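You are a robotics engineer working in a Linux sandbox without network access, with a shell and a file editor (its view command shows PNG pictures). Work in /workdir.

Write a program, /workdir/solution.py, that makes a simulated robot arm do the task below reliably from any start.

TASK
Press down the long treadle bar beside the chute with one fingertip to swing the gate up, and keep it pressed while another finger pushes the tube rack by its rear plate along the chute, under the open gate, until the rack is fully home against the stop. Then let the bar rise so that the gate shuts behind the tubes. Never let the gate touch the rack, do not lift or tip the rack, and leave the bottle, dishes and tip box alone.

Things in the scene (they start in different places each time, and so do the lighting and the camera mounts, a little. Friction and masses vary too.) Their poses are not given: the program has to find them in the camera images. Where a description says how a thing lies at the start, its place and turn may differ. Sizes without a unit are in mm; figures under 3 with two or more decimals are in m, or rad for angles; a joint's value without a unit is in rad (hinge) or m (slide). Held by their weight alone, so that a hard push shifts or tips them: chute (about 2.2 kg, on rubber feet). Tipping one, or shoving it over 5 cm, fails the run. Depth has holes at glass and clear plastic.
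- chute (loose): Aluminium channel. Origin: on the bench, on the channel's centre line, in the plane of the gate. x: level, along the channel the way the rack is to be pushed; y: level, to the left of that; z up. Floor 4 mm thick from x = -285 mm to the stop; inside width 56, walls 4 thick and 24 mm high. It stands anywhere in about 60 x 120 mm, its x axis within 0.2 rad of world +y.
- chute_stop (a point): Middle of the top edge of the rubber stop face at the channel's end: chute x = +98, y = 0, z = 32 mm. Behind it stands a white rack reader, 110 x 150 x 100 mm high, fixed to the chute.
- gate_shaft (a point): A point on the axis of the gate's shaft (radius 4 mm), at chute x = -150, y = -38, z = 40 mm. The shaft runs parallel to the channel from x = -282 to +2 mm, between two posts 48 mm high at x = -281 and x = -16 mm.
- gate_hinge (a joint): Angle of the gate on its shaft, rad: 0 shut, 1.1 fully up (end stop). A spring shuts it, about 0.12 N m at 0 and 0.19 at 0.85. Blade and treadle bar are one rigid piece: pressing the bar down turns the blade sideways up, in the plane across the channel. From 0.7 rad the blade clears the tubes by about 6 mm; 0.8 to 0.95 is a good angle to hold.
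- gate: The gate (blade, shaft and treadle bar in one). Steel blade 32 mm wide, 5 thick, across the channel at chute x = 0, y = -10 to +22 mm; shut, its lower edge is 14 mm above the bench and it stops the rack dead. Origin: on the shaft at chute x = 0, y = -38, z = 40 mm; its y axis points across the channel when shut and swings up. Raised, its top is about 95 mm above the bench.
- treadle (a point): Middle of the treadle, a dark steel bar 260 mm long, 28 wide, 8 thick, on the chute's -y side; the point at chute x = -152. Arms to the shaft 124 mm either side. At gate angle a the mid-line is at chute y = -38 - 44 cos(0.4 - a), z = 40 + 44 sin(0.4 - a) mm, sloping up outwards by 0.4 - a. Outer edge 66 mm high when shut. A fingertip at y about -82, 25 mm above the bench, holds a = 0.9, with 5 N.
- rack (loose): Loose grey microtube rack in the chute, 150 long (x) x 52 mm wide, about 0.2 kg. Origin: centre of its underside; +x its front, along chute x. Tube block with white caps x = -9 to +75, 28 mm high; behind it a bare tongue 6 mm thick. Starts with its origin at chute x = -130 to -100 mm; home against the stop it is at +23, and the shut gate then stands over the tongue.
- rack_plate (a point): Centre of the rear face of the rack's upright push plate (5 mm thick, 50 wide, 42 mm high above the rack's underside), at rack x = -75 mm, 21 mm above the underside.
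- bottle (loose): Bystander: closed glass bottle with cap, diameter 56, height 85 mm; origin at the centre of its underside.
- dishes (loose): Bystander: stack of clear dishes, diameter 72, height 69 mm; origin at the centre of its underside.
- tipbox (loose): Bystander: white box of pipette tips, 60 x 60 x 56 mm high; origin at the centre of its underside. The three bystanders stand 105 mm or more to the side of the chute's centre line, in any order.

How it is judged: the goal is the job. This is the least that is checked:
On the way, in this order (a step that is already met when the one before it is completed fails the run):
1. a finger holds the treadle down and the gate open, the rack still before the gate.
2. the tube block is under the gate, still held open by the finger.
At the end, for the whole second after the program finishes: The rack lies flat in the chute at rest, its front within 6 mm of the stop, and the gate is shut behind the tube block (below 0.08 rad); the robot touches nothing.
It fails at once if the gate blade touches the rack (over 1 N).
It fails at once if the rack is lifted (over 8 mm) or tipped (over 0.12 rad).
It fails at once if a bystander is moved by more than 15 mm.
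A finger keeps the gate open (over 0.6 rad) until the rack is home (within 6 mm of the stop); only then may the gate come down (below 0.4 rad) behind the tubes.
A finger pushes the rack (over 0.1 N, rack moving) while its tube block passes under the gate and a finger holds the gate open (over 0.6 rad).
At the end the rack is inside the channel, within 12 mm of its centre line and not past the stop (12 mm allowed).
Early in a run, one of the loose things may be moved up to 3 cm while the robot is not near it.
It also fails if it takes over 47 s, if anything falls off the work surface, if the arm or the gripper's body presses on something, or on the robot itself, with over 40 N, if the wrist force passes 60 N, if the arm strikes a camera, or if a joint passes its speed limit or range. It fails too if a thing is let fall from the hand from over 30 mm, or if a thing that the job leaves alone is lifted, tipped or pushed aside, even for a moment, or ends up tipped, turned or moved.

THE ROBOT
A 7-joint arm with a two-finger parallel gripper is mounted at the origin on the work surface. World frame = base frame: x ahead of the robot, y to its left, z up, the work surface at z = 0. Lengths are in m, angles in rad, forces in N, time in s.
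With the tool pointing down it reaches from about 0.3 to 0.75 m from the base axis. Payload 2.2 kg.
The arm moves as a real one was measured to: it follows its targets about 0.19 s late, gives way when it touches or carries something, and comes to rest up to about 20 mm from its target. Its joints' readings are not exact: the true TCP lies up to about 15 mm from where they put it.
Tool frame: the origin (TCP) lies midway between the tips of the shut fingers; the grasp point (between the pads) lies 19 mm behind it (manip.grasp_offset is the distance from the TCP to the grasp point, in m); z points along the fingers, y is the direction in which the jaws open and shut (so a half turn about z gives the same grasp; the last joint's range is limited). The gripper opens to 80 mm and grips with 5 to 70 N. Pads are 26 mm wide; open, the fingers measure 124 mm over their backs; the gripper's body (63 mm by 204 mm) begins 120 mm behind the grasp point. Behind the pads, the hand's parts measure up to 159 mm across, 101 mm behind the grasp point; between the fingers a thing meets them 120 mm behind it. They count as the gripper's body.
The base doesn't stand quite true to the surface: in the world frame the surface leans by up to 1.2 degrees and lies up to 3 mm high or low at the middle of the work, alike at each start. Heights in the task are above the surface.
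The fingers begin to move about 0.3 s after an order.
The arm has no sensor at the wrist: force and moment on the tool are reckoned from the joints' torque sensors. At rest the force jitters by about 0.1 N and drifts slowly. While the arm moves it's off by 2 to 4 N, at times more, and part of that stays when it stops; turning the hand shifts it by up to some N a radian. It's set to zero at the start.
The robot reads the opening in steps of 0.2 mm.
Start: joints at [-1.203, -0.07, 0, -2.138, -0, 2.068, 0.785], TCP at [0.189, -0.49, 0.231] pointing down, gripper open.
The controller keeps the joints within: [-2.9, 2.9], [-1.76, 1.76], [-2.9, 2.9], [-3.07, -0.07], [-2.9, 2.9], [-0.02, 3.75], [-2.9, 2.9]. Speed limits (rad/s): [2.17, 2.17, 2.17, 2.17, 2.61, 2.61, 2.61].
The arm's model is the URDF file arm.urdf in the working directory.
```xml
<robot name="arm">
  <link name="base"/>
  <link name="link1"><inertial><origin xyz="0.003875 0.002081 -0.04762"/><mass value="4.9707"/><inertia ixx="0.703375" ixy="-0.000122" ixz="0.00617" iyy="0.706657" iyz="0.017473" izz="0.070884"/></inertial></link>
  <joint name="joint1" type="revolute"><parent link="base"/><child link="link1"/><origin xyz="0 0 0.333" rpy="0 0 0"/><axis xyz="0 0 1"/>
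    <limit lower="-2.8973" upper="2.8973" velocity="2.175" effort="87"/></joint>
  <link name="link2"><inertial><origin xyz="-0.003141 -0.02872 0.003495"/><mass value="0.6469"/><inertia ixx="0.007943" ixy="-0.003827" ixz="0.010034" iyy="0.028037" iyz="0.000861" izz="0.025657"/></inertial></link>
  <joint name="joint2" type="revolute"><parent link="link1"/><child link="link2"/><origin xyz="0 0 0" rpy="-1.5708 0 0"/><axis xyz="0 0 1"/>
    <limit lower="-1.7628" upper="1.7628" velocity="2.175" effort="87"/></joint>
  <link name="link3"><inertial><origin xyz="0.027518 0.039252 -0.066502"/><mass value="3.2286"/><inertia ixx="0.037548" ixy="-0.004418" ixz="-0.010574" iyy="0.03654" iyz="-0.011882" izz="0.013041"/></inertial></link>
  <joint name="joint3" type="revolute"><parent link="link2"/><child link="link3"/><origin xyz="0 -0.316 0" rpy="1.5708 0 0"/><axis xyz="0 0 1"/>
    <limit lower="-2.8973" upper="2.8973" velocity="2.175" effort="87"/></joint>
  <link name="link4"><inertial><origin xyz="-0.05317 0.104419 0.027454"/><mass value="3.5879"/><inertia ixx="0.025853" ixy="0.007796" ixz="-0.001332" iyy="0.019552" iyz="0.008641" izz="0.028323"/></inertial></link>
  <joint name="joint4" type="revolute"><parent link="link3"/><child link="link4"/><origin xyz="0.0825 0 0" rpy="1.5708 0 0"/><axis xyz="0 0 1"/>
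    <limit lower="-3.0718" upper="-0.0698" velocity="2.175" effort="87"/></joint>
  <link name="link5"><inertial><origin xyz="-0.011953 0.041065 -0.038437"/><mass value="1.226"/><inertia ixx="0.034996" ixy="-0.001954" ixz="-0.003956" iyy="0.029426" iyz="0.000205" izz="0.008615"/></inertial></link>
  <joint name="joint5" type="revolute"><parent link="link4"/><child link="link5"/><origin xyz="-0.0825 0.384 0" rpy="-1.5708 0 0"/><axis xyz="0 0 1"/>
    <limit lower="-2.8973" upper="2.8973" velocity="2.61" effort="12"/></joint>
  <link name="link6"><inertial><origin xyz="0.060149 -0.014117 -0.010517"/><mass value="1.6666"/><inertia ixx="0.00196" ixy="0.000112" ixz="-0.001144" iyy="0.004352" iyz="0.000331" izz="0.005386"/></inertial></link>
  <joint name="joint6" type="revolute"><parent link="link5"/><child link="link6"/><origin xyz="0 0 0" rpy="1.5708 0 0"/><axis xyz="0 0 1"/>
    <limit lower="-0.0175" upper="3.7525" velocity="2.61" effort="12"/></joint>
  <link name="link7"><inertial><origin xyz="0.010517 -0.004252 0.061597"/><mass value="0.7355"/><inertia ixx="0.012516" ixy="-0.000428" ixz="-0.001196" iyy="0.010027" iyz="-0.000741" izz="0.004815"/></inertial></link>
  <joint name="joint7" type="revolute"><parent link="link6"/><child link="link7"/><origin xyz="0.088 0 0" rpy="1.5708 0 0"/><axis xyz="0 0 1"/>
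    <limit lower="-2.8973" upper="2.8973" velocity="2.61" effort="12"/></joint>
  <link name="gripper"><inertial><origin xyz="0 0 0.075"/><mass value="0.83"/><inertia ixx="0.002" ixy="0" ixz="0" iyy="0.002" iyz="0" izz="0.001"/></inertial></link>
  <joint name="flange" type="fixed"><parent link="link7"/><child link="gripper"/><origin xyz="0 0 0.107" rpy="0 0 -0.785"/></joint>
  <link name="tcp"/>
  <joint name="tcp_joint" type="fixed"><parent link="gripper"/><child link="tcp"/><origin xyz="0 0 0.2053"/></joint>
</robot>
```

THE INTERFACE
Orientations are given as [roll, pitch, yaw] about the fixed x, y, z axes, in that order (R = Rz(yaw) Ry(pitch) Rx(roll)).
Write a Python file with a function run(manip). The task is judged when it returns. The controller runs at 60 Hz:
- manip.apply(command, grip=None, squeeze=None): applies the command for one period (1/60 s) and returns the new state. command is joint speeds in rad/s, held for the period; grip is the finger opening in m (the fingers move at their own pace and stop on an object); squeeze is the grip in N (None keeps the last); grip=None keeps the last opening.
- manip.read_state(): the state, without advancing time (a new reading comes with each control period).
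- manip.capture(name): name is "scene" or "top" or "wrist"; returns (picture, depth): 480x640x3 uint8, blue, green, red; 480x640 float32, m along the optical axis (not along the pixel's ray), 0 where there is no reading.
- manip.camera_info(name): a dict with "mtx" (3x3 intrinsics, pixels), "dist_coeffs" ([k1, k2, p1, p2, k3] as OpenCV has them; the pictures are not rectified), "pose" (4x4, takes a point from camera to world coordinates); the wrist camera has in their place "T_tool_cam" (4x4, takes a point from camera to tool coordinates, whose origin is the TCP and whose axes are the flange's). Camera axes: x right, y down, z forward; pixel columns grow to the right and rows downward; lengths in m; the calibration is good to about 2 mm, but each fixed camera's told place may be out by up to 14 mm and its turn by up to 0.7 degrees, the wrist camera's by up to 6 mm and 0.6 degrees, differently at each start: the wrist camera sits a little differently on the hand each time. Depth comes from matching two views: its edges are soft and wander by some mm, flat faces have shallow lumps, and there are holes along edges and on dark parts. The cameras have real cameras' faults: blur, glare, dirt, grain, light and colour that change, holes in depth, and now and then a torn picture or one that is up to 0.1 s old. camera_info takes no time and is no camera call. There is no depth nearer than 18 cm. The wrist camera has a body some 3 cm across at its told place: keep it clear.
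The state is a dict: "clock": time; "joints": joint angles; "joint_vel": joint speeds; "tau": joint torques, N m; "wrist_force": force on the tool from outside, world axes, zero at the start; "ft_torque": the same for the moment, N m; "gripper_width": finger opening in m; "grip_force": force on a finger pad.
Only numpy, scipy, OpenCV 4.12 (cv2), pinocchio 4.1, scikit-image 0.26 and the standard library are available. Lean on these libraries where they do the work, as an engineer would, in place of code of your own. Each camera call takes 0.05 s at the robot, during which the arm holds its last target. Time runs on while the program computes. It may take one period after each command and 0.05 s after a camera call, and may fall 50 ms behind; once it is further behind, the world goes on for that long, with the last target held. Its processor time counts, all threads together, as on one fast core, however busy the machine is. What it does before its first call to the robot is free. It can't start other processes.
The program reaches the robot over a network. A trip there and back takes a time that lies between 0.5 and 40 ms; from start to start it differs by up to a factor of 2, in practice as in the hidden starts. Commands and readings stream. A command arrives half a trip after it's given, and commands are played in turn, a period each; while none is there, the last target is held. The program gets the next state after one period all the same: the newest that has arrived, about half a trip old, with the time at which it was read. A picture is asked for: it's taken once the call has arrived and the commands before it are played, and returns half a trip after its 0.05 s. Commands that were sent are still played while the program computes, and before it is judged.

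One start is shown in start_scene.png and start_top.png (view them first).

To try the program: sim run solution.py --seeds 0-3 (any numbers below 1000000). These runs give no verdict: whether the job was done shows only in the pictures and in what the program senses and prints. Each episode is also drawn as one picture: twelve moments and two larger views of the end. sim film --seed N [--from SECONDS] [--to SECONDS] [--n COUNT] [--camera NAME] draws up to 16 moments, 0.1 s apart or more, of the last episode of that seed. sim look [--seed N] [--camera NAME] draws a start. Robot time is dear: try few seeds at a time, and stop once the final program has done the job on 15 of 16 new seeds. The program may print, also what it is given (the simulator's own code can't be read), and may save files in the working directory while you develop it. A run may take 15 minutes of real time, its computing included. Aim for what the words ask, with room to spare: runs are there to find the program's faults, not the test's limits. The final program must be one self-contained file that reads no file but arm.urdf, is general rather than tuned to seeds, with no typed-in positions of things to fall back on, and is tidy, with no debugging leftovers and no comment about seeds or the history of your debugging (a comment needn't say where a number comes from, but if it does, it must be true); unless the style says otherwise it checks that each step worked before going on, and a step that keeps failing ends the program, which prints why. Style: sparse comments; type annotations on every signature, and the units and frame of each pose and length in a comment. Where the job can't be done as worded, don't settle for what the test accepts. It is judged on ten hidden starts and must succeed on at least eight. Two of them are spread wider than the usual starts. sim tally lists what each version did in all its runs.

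View /workdir/start_scene.png

View /workdir/start_top.png

```bash
cd /workdir; ls -la; sim --help; sim run --help; sim film --help; sim look --help; nproc; python3 --version
```

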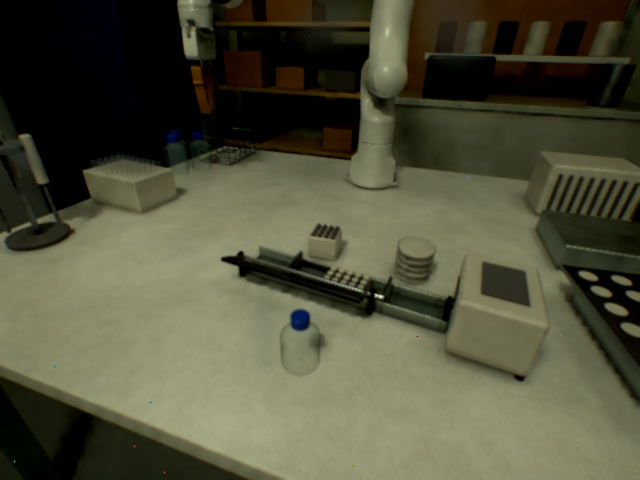

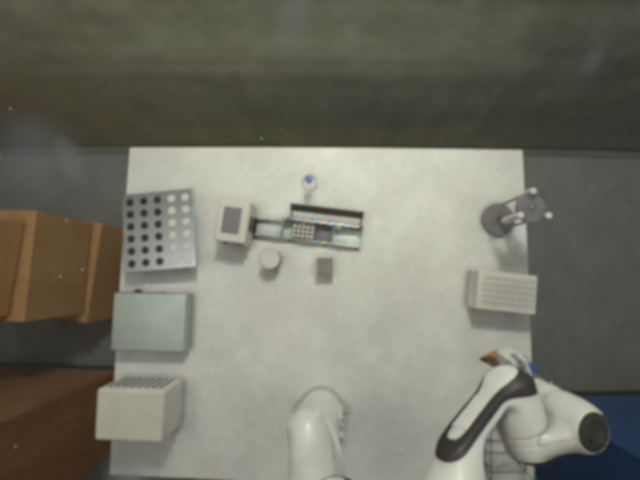

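```text
total 572
drwxr-xr-x  3 agent agent   4096 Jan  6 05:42 .
drwxr-xr-x 23 root  root    4096 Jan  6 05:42 ..
-rw-r--r--  1 agent agent   3568 Jan  1  1970 arm.urdf
drwxr-xr-x  2 agent agent   4096 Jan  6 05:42 pics
-rw-r--r--  1 agent agent 269637 Jan  1  1970 start_scene.png
-rw-r--r--  1 agent agent 295776 Jan  1  1970 start_top.png
usage: sim [-h] {run,look,film,tally} ...

positional arguments:
  {run,look,film,tally}

options:
  -h, --help            show this help message and exit
usage: sim run [-h] [--seeds SEEDS] [--film] program

positional arguments:
  program

options:
  -h, --help     show this help message and exit
  --seeds SEEDS
  --film
usage: sim film [-h] [--seed SEED] [--from START] [--to STOP] [--n N]
                [--camera CAMERA]

options:
  -h, --help       show this help message and exit
  --seed SEED
  --from START
  --to STOP
  --n N
  --camera CAMERA
usage: sim look [-h] [--seed SEED] [--camera CAMERA]

options:
  -h, --help       show this help message and exit
  --seed SEED
  --camera CAMERA
4
Python 3.13.15
```

```bash
cd /workdir; ls pics; sim look --seed 0 --camera wrist; sim look --seed 1 --camera top; sim tally; python3 -c "import cv2, pinocchio, scipy, skimage; print('ok')"; python3 -c "import matplotlib; print('mpl')"
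```

```text
picture: /workdir/pics/look_1.png
picture: /workdir/pics/look_2.png
no runs yet
ok
Traceback (most recent call last):
  File "<string>", line 1, in <module>
    import matplotlib; print('mpl')
    ^^^^^^^^^^^^^^^^^
ModuleNotFoundError: No module named 'matplotlib'
```

View /workdir/pics/look_1.png

View /workdir/pics/look_2.png

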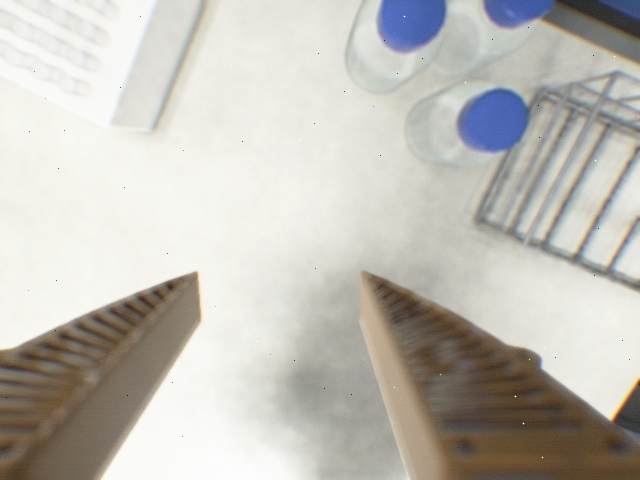

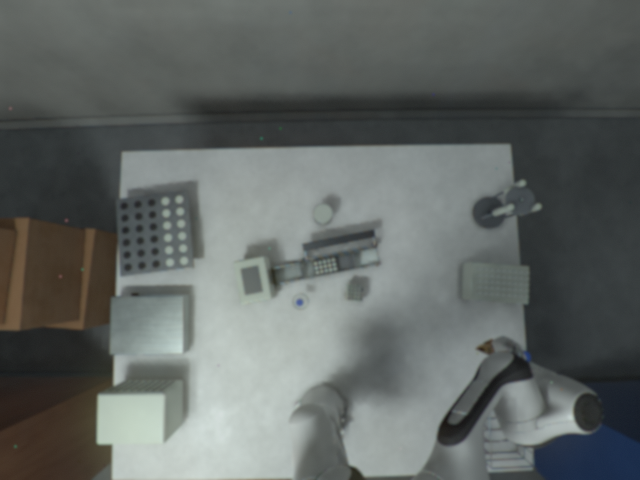

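```bash
mkdir -p /workdir/dev/data; cd /workdir; cat > dev/explore.py <<'EOF'
import numpy as np, pinocchio as pin, pickle, time, os
from scipy.spatial.transform import Rotation as Rot
model=pin.buildModelFromUrdf("arm.urdf"); data=model.createData(); fid=model.getFrameId("tcp")
def fk(q):
    pin.framesForwardKinematics(model,data,q); return data.oMf[fid].homogeneous.copy()
def ik(T,q):
    q=q.copy()
    for i in range(100):
        M=fk(q); e=np.r_[T[:3,3]-M[:3,3], pin.log3(T[:3,:3]@M[:3,:3].T)]
        J=pin.computeFrameJacobian(model,data,q,fid,pin.LOCAL_WORLD_ALIGNED)
        Ji=J.T@np.linalg.inv(J@J.T+1e-4*np.eye(6))
        n=np.zeros(7); n[2]=-q[2]
        q+=0.5*(Ji@e+(np.eye(7)-Ji@J)@n)
    return q
def pose(p,yaw):
    T=np.eye(4); T[:3,:3]=Rot.from_euler('xyz',[np.pi,0,yaw]).as_matrix(); T[:3,3]=p; return T
def run(m):
    s=m.read_state(); q=np.array(s['joints']); out={'caps':[], 'log':[]}
    print(fk(q)); print(s)
    for n in ('scene','top','wrist'):
        print(n,m.camera_info(n)); out[n+'_info']=m.camera_info(n)
    def cap(n):
        im,d=m.capture(n); s=m.read_state(); out['caps'].append((n,im,d,s,fk(np.array(s['joints']))))
    for n in ('scene','top','wrist'): cap(n)
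    qc=q.copy()
    def go(T,dur,grip=None):
        nonlocal qc
        q1=ik(T,qc); q0=qc.copy(); N=int(dur*60)
        for i in range(N+50):
            u=min(1,(i+1)/N); u=u**3*(10-15*u+6*u*u); qn=q0+(q1-q0)*u
            s=m.apply((qn-qc)*60,grip=grip); qc=qn; out['log'].append((qc.copy(),s))
        print(np.round(q1,2),np.round(fk(np.array(s['joints']))[:3,3]-T[:3,3],4),np.round(s['wrist_force'],2))
    go(pose([0.5,-0.05,0.25],-np.pi/2),2.5); cap('wrist'); cap('top'); cap('scene')
    go(pose([0.55,-0.1,0.15],-np.pi/2),1.5); cap('wrist')
    go(pose([0.55,-0.0,0.15],-np.pi/2),1.5); cap('wrist')
    go(pose([0.55,-0.1,0.15],0),2); cap('wrist')
    go(pose([0.55,-0.1,0.15],np.pi/2),2); cap('wrist'); cap('scene')
    go(pose([0.55,-0.1,0.15],np.pi/2),0.5,grip=0.0); cap('wrist')
    k=len(os.listdir('dev/data'))
    pickle.dump(out,open(f'dev/data/ex{k}.pkl','wb'))
EOF
sim run dev/explore.py --seeds 0
```

```text
seed 0: ran (16.97 s, 0.07 s of it while the program computed)
  peaks (forces smoothed over 0.04 s; joint_speed as a share of its limit): {'wrist_N': 0.96, 'joint_speed': 0.62}
  printed:
    [[ 3.59547490e-01 -9.33124526e-01 -2.05454212e-03  1.88593866e-01]
     [-9.33109194e-01 -3.59553360e-01  5.34916688e-03 -4.89413157e-01]
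     [-5.73015633e-03 -6.16738166e-06 -9.99983583e-01  2.28073953e-01]
     [ 0.00000000e+00  0.00000000e+00  0.00000000e+00  1.00000000e+00]]
    {'clock': 0.0, 'joints': array([-1.20300780e+00, -6.41943671e-02,  1.49042990e-05, -2.13783244e+00,
           -1.40785707e-07,  2.06790789e+00,  7.85014723e-01]), 'joint_vel': array([-0.00274367, -0.00132744, -0.00251707, -0.00057991,  0.00106473,
            0.00428823,  0.00032894]), 'tau': array([ -0.21537902, -29.0207493 ,  -0.25220893,  23.15609944,
             0.55631375,   2.54881568,   0.06638806]), 'wrist_force': array([0., 0., 0.]), 'ft_torque': array([-0.00277708, -0.00179632, -0.00417716]), 'grip_force': 0.0, 'gripper_width': 0.080496}
    scene {'mtx': array([[330.26666667,   0.        , 319.5       ],
           [  0.        , 330.26666667, 239.5       ],
           [  0.        ,   0.        ,   1.        ]]), 'dist_coeffs': array([-0.0033,  0.0014,  0.    ,  0.    ,  0.    ]), 'pose': array([[-0.35488058,  0.49091902, -0.7956496 ,  1.08147095],
           [ 0.93484926,  0.19616506, -0.29593264,  0.18594664],
           [ 0.01079969, -0.84883319, -0.52855045,  0.41889642],
           [ 0.        ,  0.        ,  0.        ,  1.        ]])}
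    top {'mtx': array([[333.71428571,   0.        , 323.5       ],
           [  0.        , 333.71428571, 245.78571429],
           [  0.        ,   0.        ,   1.        ]]), 'dist_coeffs': array([-0.0309,  0.    ,  0.    ,  0.    ,  0.    ]), 'pose': array([[-0.01304686, -0.99585894,  0.08997082,  0.46186339],
           [-0.99991359,  0.01284928, -0.00277498, -0.02206352],
           [ 0.00160743, -0.08999925, -0.99594054,  1.20471733],
           [ 0.        ,  0.        ,  0.        ,  1.        ]])}
    wrist {'mtx': array([[392.96,   0.  , 312.03],
           [  0.  , 391.87, 242.01],
           [  0.  ,   0.  ,   1.  ]]), 'dist_coeffs': array([-0.05149,  0.05464, -0.00058,  0.00043, -0.01781]), 'T_tool_cam': array([[-1.64830797e-03, -9.74171755e-01, -2.25802291e-01,
             6.52716022e-02],
           [ 9.99998624e-01, -1.64759525e-03, -1.91605460e-04,
             1.68562692e-02],
           [-1.85374154e-04, -2.25802296e-01,  9.74173131e-01,
            -1.84045207e-01],
           [ 0.00000000e+00,  0.00000000e+00,  0.00000000e+00,
             1.00000000e+00]])}
    [-0.1  -0.15  0.   -2.18 -0.    2.03  2.26] [ 0.0096 -0.0019 -0.005 ] [ 1.77 -0.96 -1.04]
    [-0.18  0.12 -0.   -2.13 -0.    2.24  2.18] [-0.0066  0.005  -0.0019] [ 0.18 -0.95 -0.31]
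    [-0.    0.09  0.   -2.16 -0.    2.25  2.36] [ 0.0015 -0.0027 -0.002 ] [ 2.53 -0.44 -1.07]
    [-0.18  0.12 -0.   -2.13 -0.    2.24  0.61] [-0.0058  0.0044 -0.0015] [-5.27 -0.86 -0.4 ]
    [-0.18  0.12  0.   -2.13 -0.    2.24 -0.97] [-0.0058  0.0044 -0.0015] [-5.17 -8.08 -0.57]
    [-0.18  0.12  0.   -2.13 -0.    2.24 -0.97] [-0.0058  0.0044 -0.0015] [-5.24 -8.27 -0.55]
seed 0 drawn, picture: /workdir/pics/film_1_0.png
1 run
```

```bash
cd /workdir; cat > dev/show.py <<'EOF'
import pickle,sys,cv2,numpy as np
o=pickle.load(open(sys.argv[1],'rb'))
for i,(n,im,d,s,T) in enumerate(o['caps']):
    lo,hi=np.percentile(d[d>0],[1,99])
    dv=cv2.applyColorMap(np.clip((d-lo)/(hi-lo)*255,0,255).astype(np.uint8),cv2.COLORMAP_TURBO); dv[d==0]=0
    cv2.imwrite(f'pics/c{i}.png',np.hstack([im,dv])); print(i,n,lo,hi)
EOF
python3 dev/show.py dev/data/ex0.pkl
```

View /workdir/pics/c3.png

View /workdir/pics/c6.png

View /workdir/pics/c9.png

View /workdir/pics/c1.png

View /workdir/pics/film_1_0.png

```text
0 scene 0.3609024477005005 2.825198287963866
1 top 0.5535700637102127 2.0847516751289366
2 wrist 0.24395676255226134 1.0475526475906372
3 wrist 0.33762740701436994 0.5076000702381134
4 top 0.4687600487470627 2.084358367919922
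5 scene 0.36080691874027254 2.5772627544403073
6 wrist 0.2498744621872902 0.3893537551164627
7 wrist 0.23767952263355255 0.39058409065008165
8 wrist 0.24862359911203386 0.3947711366415024
9 wrist 0.23017895638942718 0.38446797013282774
10 scene 0.3609751597046852 2.3829360795021084
11 wrist 0.2400890526175499 0.38120500862598417
```

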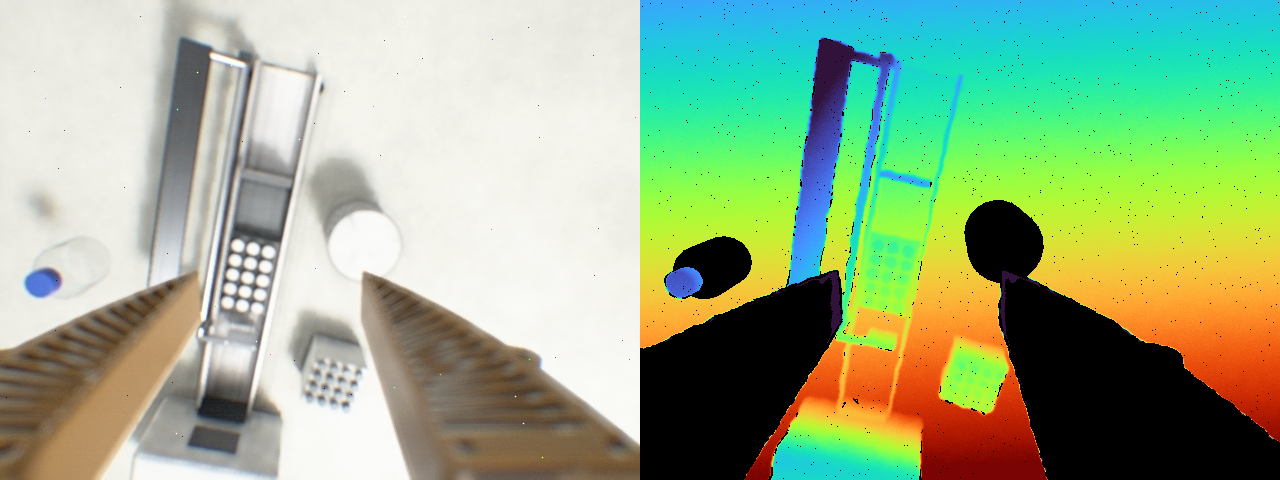

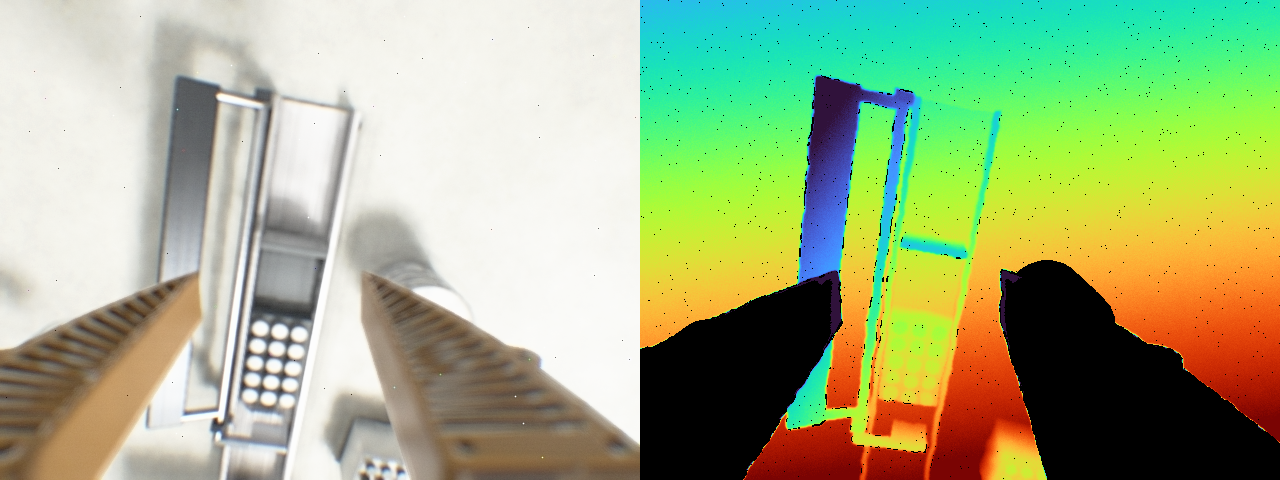

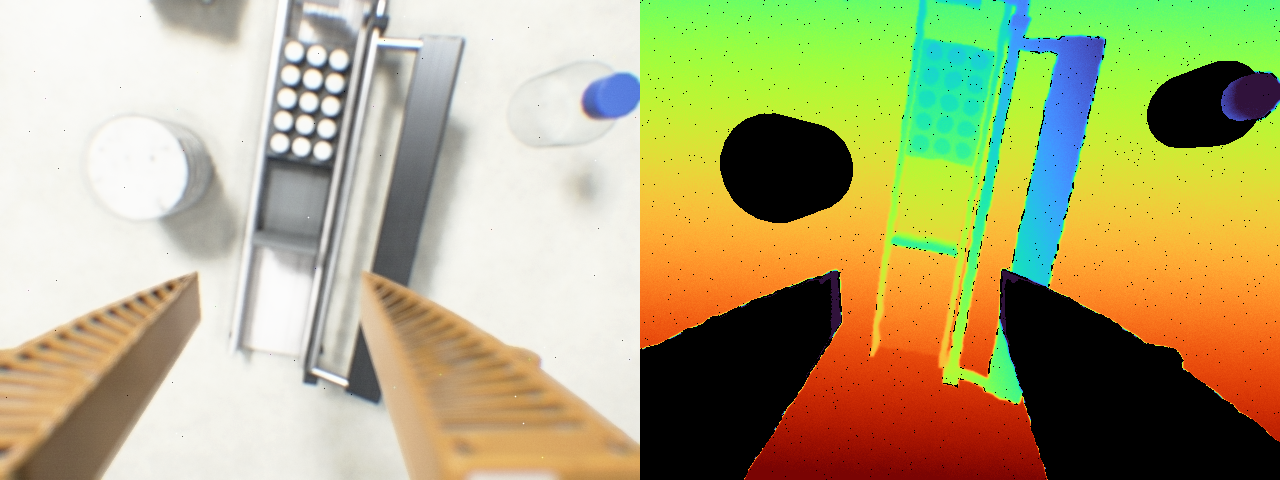

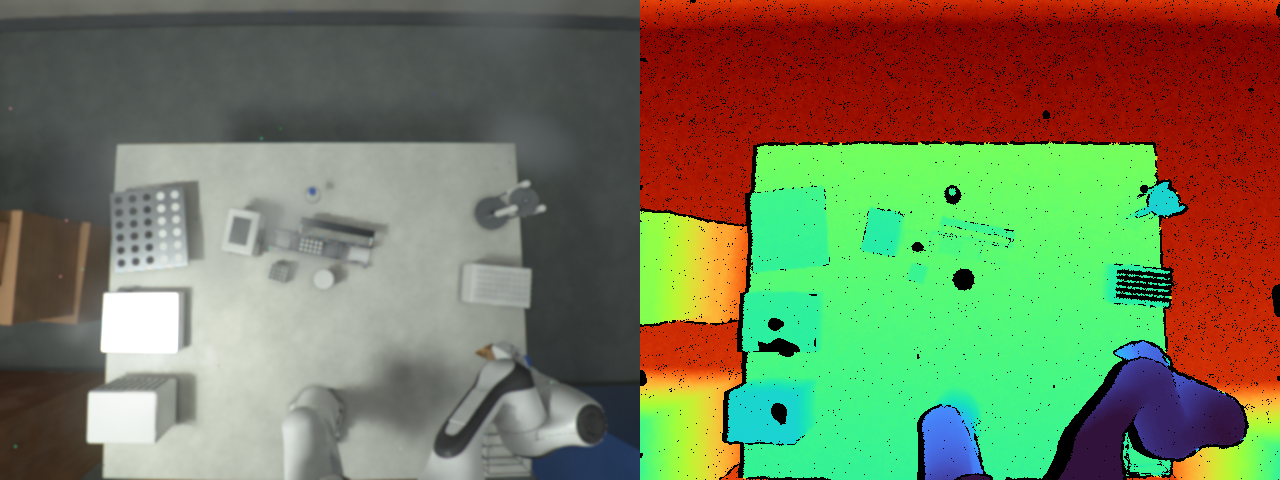

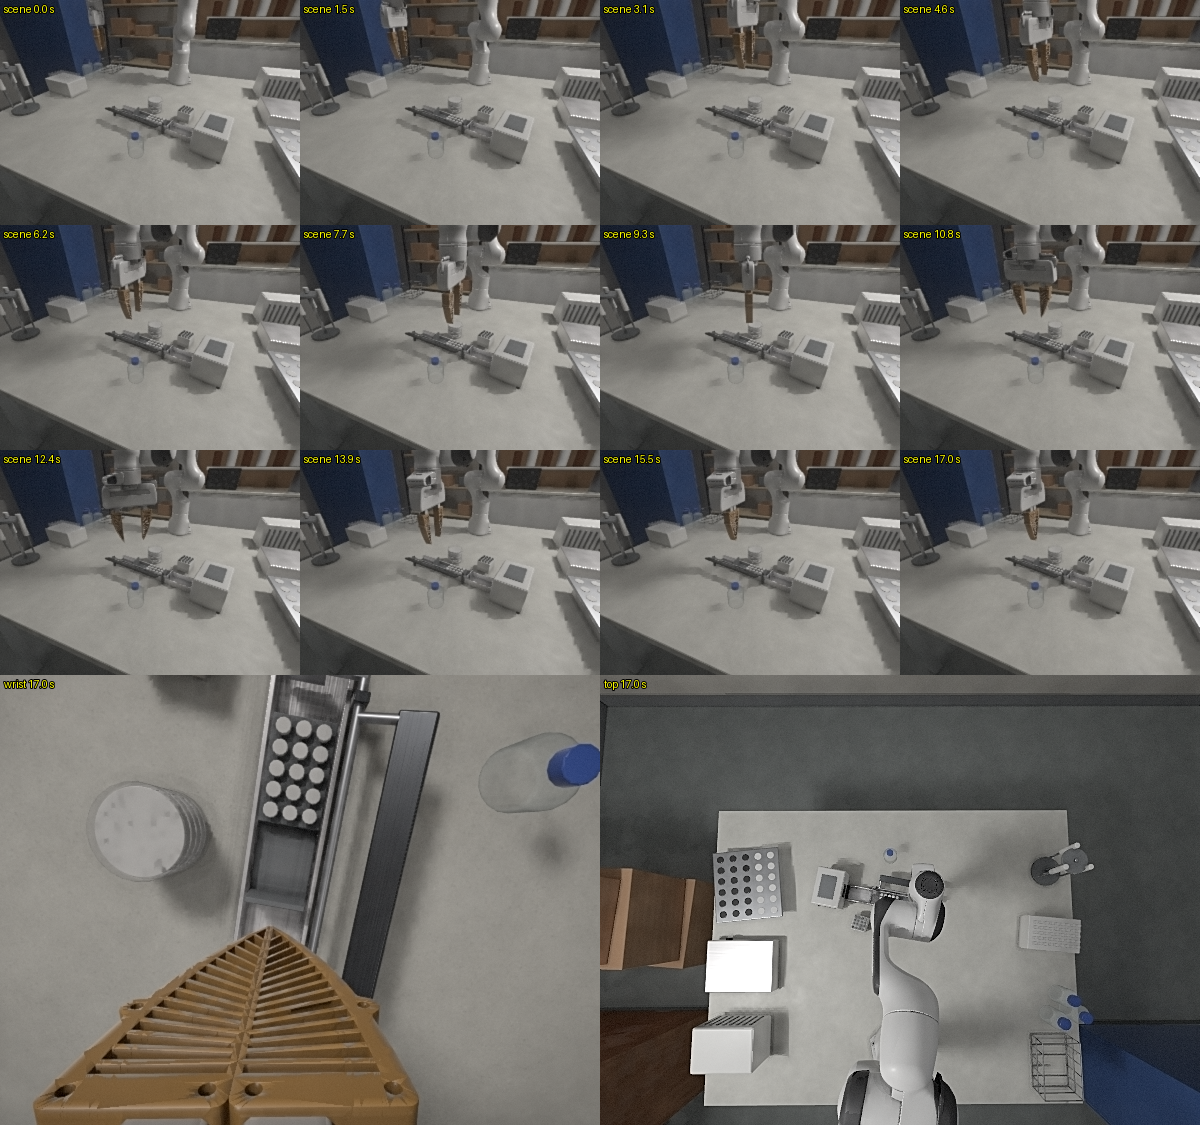

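```bash
cd /workdir; cat > dev/an1.py <<'EOF'
import pickle,sys,cv2,numpy as np
np.set_printoptions(precision=4,suppress=True,linewidth=180)
o=pickle.load(open('dev/data/ex0.pkl','rb'))
def cloud(d,info):
    u,v=np.meshgrid(np.arange(640.),np.arange(480.))
    xy=cv2.undistortPoints(np.stack([u,v],-1).reshape(-1,1,2),info['mtx'],info['dist_coeffs']).reshape(480,640,2)
    return np.dstack([xy*d[...,None],d])
tiles=[]
for i,(n,im,d,s,T) in enumerate(o['caps']):
    info=o[n+'_info']; P=cloud(d,info)
    C=T@info['T_tool_cam'] if n=='wrist' else info['pose']
    W=P@C[:3,:3].T+C[:3,3]
    m=(d>0)&(abs(W[...,2])<0.03)&(W[...,0]>0.2)&(W[...,0]<0.8)&(abs(W[...,1])<0.4)
    if m.sum()<1000: continue
    Q=W[m]; k=np.ones(len(Q),bool); A=np.c_[Q[:,0]-0.55,Q[:,1],np.ones(len(Q))]
    for th in (0.01,0.005,0.003,0.003):
        c=np.linalg.lstsq(A[k],Q[k,2],rcond=None)[0]; r=Q[:,2]-A@c; k=abs(r)<th
    print(i,n,c,r[k].std())
    H=W[...,2]-(c[0]*(W[...,0]-0.55)+c[1]*W[...,1]+c[2])
    if n=='wrist':
        Tc=info['T_tool_cam']; Pt=P@Tc[:3,:3].T+Tc[:3,3]
        f=(d>0)&(d<0.21)
        for sg in(-1,1):
            q=Pt[f&(Pt[...,1]*sg>0)]
            if len(q): print('   tip',len(q),np.percentile(q,[2,50,98],axis=0).T.round(4).tolist())
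    if i in (1,7,9,3):
        hv=cv2.applyColorMap(np.clip((H+0.01)/0.085*255,0,255).astype(np.uint8),cv2.COLORMAP_TURBO); hv[d==0]=0
        if i==1: hv=cv2.resize(hv[160:310,200:400],(640,480),interpolation=cv2.INTER_NEAREST)
        tiles.append(hv)
cv2.imwrite('pics/h.png',np.vstack([np.hstack(tiles[:2]),np.hstack(tiles[2:])]))
n,im,d,s,T=o['caps'][9]
print((d[266:330:2,186:204]*1000).round().astype(int))
print((d[266:330:2,356:380]*1000).round().astype(int))
cv2.imwrite('pics/t.png',cv2.resize(np.vstack([im[250:340,160:420],o['caps'][11][1][250:340,160:420]]),None,fx=5,fy=5,interpolation=cv2.INTER_CUBIC))
for k in range(0,330,10):
    qc,s=o['log'][k]; print(round(s['clock'],3),qc-s['joints'],s['wrist_force'])
for k in (309,449,589,759,929): 
    qc,s=o['log'][k]; print(round(s['clock'],3),qc-s['joints'],s['wrist_force'])
EOF
python3 dev/an1.py
```

View /workdir/pics/h.png

View /workdir/pics/t.png

```text
0 scene [-0.0004  0.0084  0.0114] 0.0011272196716776636
1 top [0.0059 0.0019 0.0034] 0.00164551954960796
2 wrist [-0.0004 -0.005  -0.0001] 0.000820398369147025
   tip 578 [[-0.0293, -0.0035, 0.008], [-0.0777, -0.0395, -0.0386], [-0.0173, -0.009, 0.0107]]
   tip 331 [[-0.0575, 0.0002, 0.0081], [0.0408, 0.042, 0.0768], [-0.0173, -0.0087, 0.0121]]
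3 wrist [ 0.0185 -0.0144  0.0046] 0.0008816693068760467
   tip 556 [[-0.03, -0.0035, 0.0083], [-0.077, -0.0394, -0.0385], [-0.0171, -0.0091, 0.0096]]
   tip 364 [[-0.0584, -0.0006, 0.0087], [0.0406, 0.0423, 0.1099], [-0.0187, -0.0085, 0.0098]]
4 top [0.0045 0.0028 0.0032] 0.0016519343938515053
5 scene [-0.0002  0.0085  0.0114] 0.0011179700490476915
6 wrist [ 0.0178 -0.0143  0.0041] 0.0007759523912775862
   tip 612 [[-0.0341, -0.0036, 0.0081], [-0.0805, -0.0396, -0.0387], [-0.0173, -0.0092, 0.0094]]
   tip 307 [[-0.0427, 0.0005, 0.0086], [0.0407, 0.042, 0.1188], [-0.018, -0.0086, 0.0113]]
7 wrist [ 0.0205 -0.0135  0.0054] 0.000784628807321649
   tip 587 [[-0.042, -0.004, 0.0081], [-0.081, -0.0395, -0.0386], [-0.0171, -0.0089, 0.0085]]
   tip 351 [[-0.0584, -0.0024, 0.0084], [0.0409, 0.0426, 0.1367], [-0.0182, -0.0083, 0.0127]]
8 wrist [ 0.0067 -0.0086  0.0046] 0.000780628984187636
   tip 593 [[-0.0188, -0.004, 0.008], [-0.0798, -0.0394, -0.0387], [-0.017, -0.009, 0.0109]]
   tip 339 [[-0.0654, 0.0008, 0.0083], [0.0409, 0.0427, 0.0774], [-0.0169, -0.0087, 0.013]]
9 wrist [ 0.0011 -0.0197  0.0033] 0.0007734263256937157
   tip 582 [[-0.0372, -0.0044, 0.0085], [-0.08, -0.0394, -0.0388], [-0.0172, -0.0093, 0.0101]]
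   tip 352 [[-0.0433, -0.0001, 0.0082], [0.0407, 0.0426, 0.0986], [-0.0171, -0.0079, 0.01]]
10 scene [-0.0003  0.0083  0.0114] 0.001136084516426676
11 wrist [ 0.0011 -0.0196  0.0033] 0.0007643392491629042
   tip 125 [[-0.0624, 0.0069, 0.0087], [-0.1064, -0.0036, -0.0002], [-0.0203, -0.0074, 0.0113]]
   tip 174 [[-0.0343, 0.0065, 0.0083], [0.0002, 0.0045, 0.0536], [-0.015, -0.0075, 0.0097]]
[[342 342 340 343 342 342 343 342 341 342 340 342 341 341 341 342 342 342]
 [343 342 342 342 342 342 341 341 338 336 336 341 341 342 343 342 343 342]
 [343 341 339 334 328 316 300 288 276 265 270 295 327 340 342 343 343 343]
 [323 300 274 245   0 212 203 199 196 196 201 223   0   0   0 342 343 342]
 [231 207 195 188 186 186 185 185 187 188 192 212   0   0 336 343 344 343]
 [187 187 184 183 182 184 182 183 186 187 193 210   0   0 336 343 344 344]
 [183 182 180 180   0 181 183 184 185 188 192   0   0 299 333 342 343 341]
 [  0   0   0   0   0 181 183 184 184 187 189 200   0   0 319 339 344 343]
 [  0   0   0   0   0 182 182 182 185 186 189 195   0   0 304 336 344 344]
 [  0   0   0   0   0 180 182 183 185 185 187 194   0   0 302 337 344 345]
 [  0   0   0   0   0 180 182 184 184 188 189 194   0   0 304 335 344 344]
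 [  0   0   0   0   0 181 182 183 185 186 189 193 215   0 312 339 344 345]
 [  0   0   0   0   0 181 183 184 186 188 189 197 225   0 329 343 345 346]
 [  0   0   0   0   0   0 182 183 185 187 191 203 237   0 332 344 346 345]
 [  0   0   0   0 180 181 181 184 185 187 192 197 216   0   0 337 347 348]
 [  0   0   0   0   0   0 183 184 184 188 189 192   0   0   0 335 344 347]
 [  0   0   0   0   0 180 182 183 185 187 188 191 197 226   0 335 347 345]
 [  0   0   0   0   0 181 182 184 185 187 187 190 197   0   0 333 345 349]
 [  0   0   0   0   0   0 182 183 185 186 188 190 196   0   0 333 346 348]
 [  0   0   0   0   0 181 181 184 185 186 188 190 196   0   0 337 348 347]
 [  0   0   0   0   0   0 181 183 184 187 187 189 197   0   0   0 348 348]
 [  0   0   0   0   0   0 182 183 184 187 188 190 193 206   0   0 343 350]
 [  0   0   0   0   0 180 182 182 185 185 187 190 194 205   0   0 343 349]
 [  0   0   0   0   0 180 182 184 185 185 189 190 192 203 243 305 342 350]
 [  0   0   0   0   0   0 181 183 185 187 188 189 193 202 237 301 341 350]
 [  0   0   0   0   0 181 181 183 184 185 187 190 191 200 233   0 339 350]
 [  0   0   0   0   0 181 182 184 185 188 189 191 191 198 227   0 339 350]
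 [  0   0   0   0 180 181 182 183 185 186 187 189 190 199 223   0 336 349]
 [  0   0   0   0   0 180 183 184 184 187 187 190 194 208 241   0 336 350]
 [  0   0   0   0   0 181 182 183 185 187 189 195 210 242   0 333 351 352]
 [  0   0   0   0   0 180 184 183 184 188 194 217   0 316 343 351 353 354]
 [  0   0   0   0   0   0 182 184 190 199 229   0 327 349 352 354 353 353]]
[[339 341 338 340 339 340 341 339 340 341 339 340 339 337 328 313 301 288 282 282 279 280 279 279]
 [342 340 340 340 338 333 319 313 316 322 329   0 336 336 327 311 294 285 281 282 280 281 280 280]
 [341 341 341 340 332 298   0   0   0   0   0 266 293 313 320 311 295 285 282 282 280 281 282 280]
 [342 342 341 342 329   0 231 201 193 192 195 199 208   0   0   0   0 264 273 279 281 280 281 280]
 [342 343 340 341 327   0 230 201 189 187 186 187 187 189 189 192 194   0   0   0   0   0 266 274]
 [342 343 341 340 327   0   0 199 188 185 184 184 184 186 185 186 186 184 185 187 187 191   0   0]
 [341 341 343 341 328   0   0 198 188 183 182 182 181 183 183 183 185 185 184 183 182 181 182 182]
 [344 343 342 341   0   0   0 193 185 180   0   0   0   0   0 182 183 184 184 182 181 180   0   0]
 [344 342 343 340   0   0 208 189 183 180   0   0   0   0   0   0 181 182 180   0   0   0   0   0]
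 [343 342 342 334   0   0 198 186 182   0   0   0   0   0   0   0   0   0   0   0   0   0   0   0]
 [344 345 342 333   0   0 191 184 181   0   0   0   0   0   0   0   0   0   0   0   0   0   0   0]
 [343 344 344 330   0   0 190 183   0   0   0   0   0   0   0   0   0   0   0   0   0   0   0   0]
 [345   0 344 333   0   0 192 184 180   0   0   0   0   0   0   0   0   0   0   0   0   0   0   0]
 [346 346 345 336 302   0 200 187 181   0   0   0   0   0   0   0   0   0   0   0   0   0   0   0]
 [345 345 344 343   0   0   0 187 183   0   0   0   0   0   0   0   0   0   0   0   0   0   0   0]
 [347 345 346 337   0   0   0 188 182   0   0   0   0   0   0   0   0   0   0   0   0   0   0   0]
 [347 346 345 332   0 223 195 188 183   0   0   0   0   0   0   0   0   0   0   0   0   0   0   0]
 [346 345 344 332   0 220 194 185 182   0   0   0   0   0   0   0   0   0   0   0   0   0   0   0]
 [347 347 345 332   0 219 193 185 182   0   0   0   0   0   0   0   0   0   0   0   0   0   0   0]
 [348 347 345 327   0   0 194 187 182   0   0   0   0   0   0   0   0   0   0   0   0   0   0   0]
 [348 347 344 319   0   0 192 186 182   0   0   0   0   0   0   0   0   0   0   0   0   0   0   0]
 [347 347 342 312   0 210 193 186 184   0   0   0   0   0   0   0   0   0   0   0   0   0   0   0]
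 [347 348 342 309 249 207 190 185 182   0   0   0   0   0   0   0   0   0   0   0   0   0   0   0]
 [348 347 340 306 247 207 191 186 182   0   0   0   0   0   0   0   0   0   0   0   0   0   0   0]
 [349 348 342 304   0 206 190 185 181   0   0   0   0   0   0   0   0   0   0   0   0   0   0   0]
 [350 348 338   0   0 208 191 186 181   0   0   0   0   0   0   0   0   0   0   0   0   0   0   0]
 [350 347 331   0   0 207 193   0 184 180   0   0   0   0   0   0   0   0   0   0   0   0   0   0]
 [350 347 330 291 244 210 193 187 185 181   0   0   0   0   0   0   0   0   0   0   0   0   0   0]
 [348 342 322 294 259 227 204 193 186 182   0   0   0   0   0   0   0   0   0   0   0   0   0   0]
 [347 341 322 299 281 253 221 200 188 182   0   0   0   0   0   0   0   0   0   0   0   0   0   0]
 [345 333 315 298 289 269 240 213 194 184   0   0   0   0   0   0   0   0   0   0   0   0   0   0]
 [342 327   0 294 290 282 258 223 197 184   0   0   0   0   0   0   0   0   0   0   0   0   0   0]]
0.167 [-0.  0.  0. -0.  0. -0.  0.] [ 0.0587 -0.011  -0.021 ]
0.333 [ 0.0039 -0.0003  0.     -0.0001 -0.     -0.0002  0.0052] [-0.0399 -0.0644 -0.1104]
0.5 [ 0.0236 -0.0019  0.     -0.0009 -0.     -0.0009  0.0324] [-0.3821 -0.4249 -0.2651]
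0.667 [ 0.0554 -0.0056  0.     -0.0027  0.     -0.0025  0.0828] [-1.3324 -0.7583 -0.2078]
0.833 [ 0.0866 -0.0114  0.     -0.0055 -0.     -0.0052  0.1276] [-1.9053  0.2758  0.945 ]
1.0 [ 0.1136 -0.0194 -0.     -0.0094  0.     -0.0087  0.1662] [-1.0331 -0.1941 -0.981 ]
1.167 [ 0.1355 -0.0291 -0.0009 -0.0141  0.     -0.0131  0.1971] [-1.4174 -0.7568 -0.1339]
1.333 [ 0.1498 -0.0385 -0.0027 -0.0193 -0.     -0.0179  0.2167] [-0.9794 -0.9675 -0.315 ]
1.5 [ 0.1541 -0.0445 -0.0047 -0.0246  0.     -0.0228  0.2228] [ 0.039   0.2169 -0.9275]
1.667 [ 0.148  -0.0477 -0.0065 -0.0296 -0.     -0.025   0.2148] [ 0.2385  0.9815 -1.6102]
1.833 [ 0.1321 -0.0474 -0.0076 -0.0309 -0.     -0.0235  0.1937] [ 1.0099 -0.0682 -0.5754]
2.0 [ 0.1081 -0.0442 -0.008  -0.0288  0.     -0.022   0.1619] [ 0.7332  0.5739 -1.9973]
2.167 [ 0.0794 -0.0396 -0.008  -0.0255  0.     -0.0204  0.1232] [ 1.3141  0.8301 -1.363 ]
2.333 [ 0.0501 -0.0348 -0.008  -0.0219 -0.     -0.0191  0.0829] [ 1.0505  0.1547 -1.3119]
2.5 [ 0.0253 -0.0307 -0.008  -0.0188 -0.     -0.0182  0.0477] [ 1.2584 -0.4053 -1.9181]
2.667 [ 0.0112 -0.0283 -0.008  -0.0169 -0.     -0.0178  0.0262] [ 1.839  -0.3466 -0.9083]
2.833 [ 0.0096 -0.0279 -0.0079 -0.0162  0.     -0.0178  0.0217] [ 1.5912 -1.0865 -1.0833]
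3.0 [ 0.0096 -0.0279 -0.0079 -0.0161 -0.     -0.0178  0.0211] [ 1.7309 -1.0651 -1.1782]
3.167 [ 0.0096 -0.0279 -0.0079 -0.0161 -0.     -0.0178  0.021 ] [ 1.8234 -0.9542 -1.2545]
3.333 [ 0.0096 -0.0278 -0.0079 -0.0161 -0.     -0.0178  0.021 ] [ 1.8081 -0.9541 -1.1149]
3.65 [ 0.0096 -0.0278 -0.0079 -0.0161 -0.     -0.0178  0.021 ] [ 1.7406 -0.9092 -1.0941]
3.817 [ 0.0084 -0.0238 -0.0079 -0.0153 -0.     -0.0145  0.0198] [ 1.8343 -0.9241 -1.0727]
3.983 [ 0.0026 -0.0044 -0.0075 -0.0104 -0.      0.0009  0.014 ] [ 1.5732 -0.5293 -0.7844]
4.15 [-0.0086  0.0324 -0.0045  0.001  -0.      0.031   0.0028] [1.4805 0.7449 0.0043]
4.317 [-0.0232  0.0658  0.0016  0.0119 -0.      0.0596 -0.0124] [ 0.8335  0.6543 -0.7495]
4.483 [-0.0299  0.0791  0.004   0.0234 -0.      0.0616 -0.029 ] [0.8159 0.5195 0.9234]
4.65 [-0.0292  0.075   0.0044  0.0335 -0.      0.0492 -0.0403] [ 0.1698 -0.4774 -0.6639]
4.817 [-0.0241  0.058   0.0049  0.0352 -0.      0.0331 -0.0385] [ 0.8774 -0.3308 -0.8621]
4.983 [-0.0174  0.0341  0.0051  0.0285 -0.      0.0177 -0.0327] [ 0.5123 -0.6062 -1.3187]
5.15 [-0.0127  0.0145  0.0051  0.021  -0.      0.0071 -0.0282] [ 0.2938 -0.7998 -0.587 ]
5.317 [-0.012   0.0093  0.0051  0.017  -0.      0.0055 -0.0274] [ 0.3083 -0.7749 -0.3207]
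5.483 [-0.012   0.0093  0.0051  0.0153 -0.      0.0055 -0.0274] [ 0.2087 -0.8143 -0.1826]
5.65 [-0.012   0.0093  0.0051  0.015   0.      0.0055 -0.0274] [ 0.1065 -0.8643 -0.1938]
5.467 [-0.012   0.0093  0.0051  0.0154 -0.      0.0055 -0.0274] [ 0.1417 -0.6978 -0.0405]
7.858 [ 0.001  -0.0155  0.0037 -0.0178 -0.      0.0137  0.0226] [ 2.5496 -0.555  -1.1857]
10.242 [-0.0182  0.0091  0.007   0.0148 -0.      0.0036 -0.1068] [-4.6477 -1.0792 -0.6047]
13.125 [-0.0132  0.0093  0.007   0.0144 -0.      0.0036 -0.1009] [-3.9072 -7.5038 -0.1465]
Traceback (most recent call last):
  File "/workdir/dev/an1.py", line 38, in <module>
    qc,s=o['log'][k]; print(round(s['clock'],3),qc-s['joints'],s['wrist_force'])
         ~~~~~~~~^^^
IndexError: list index out of range
```

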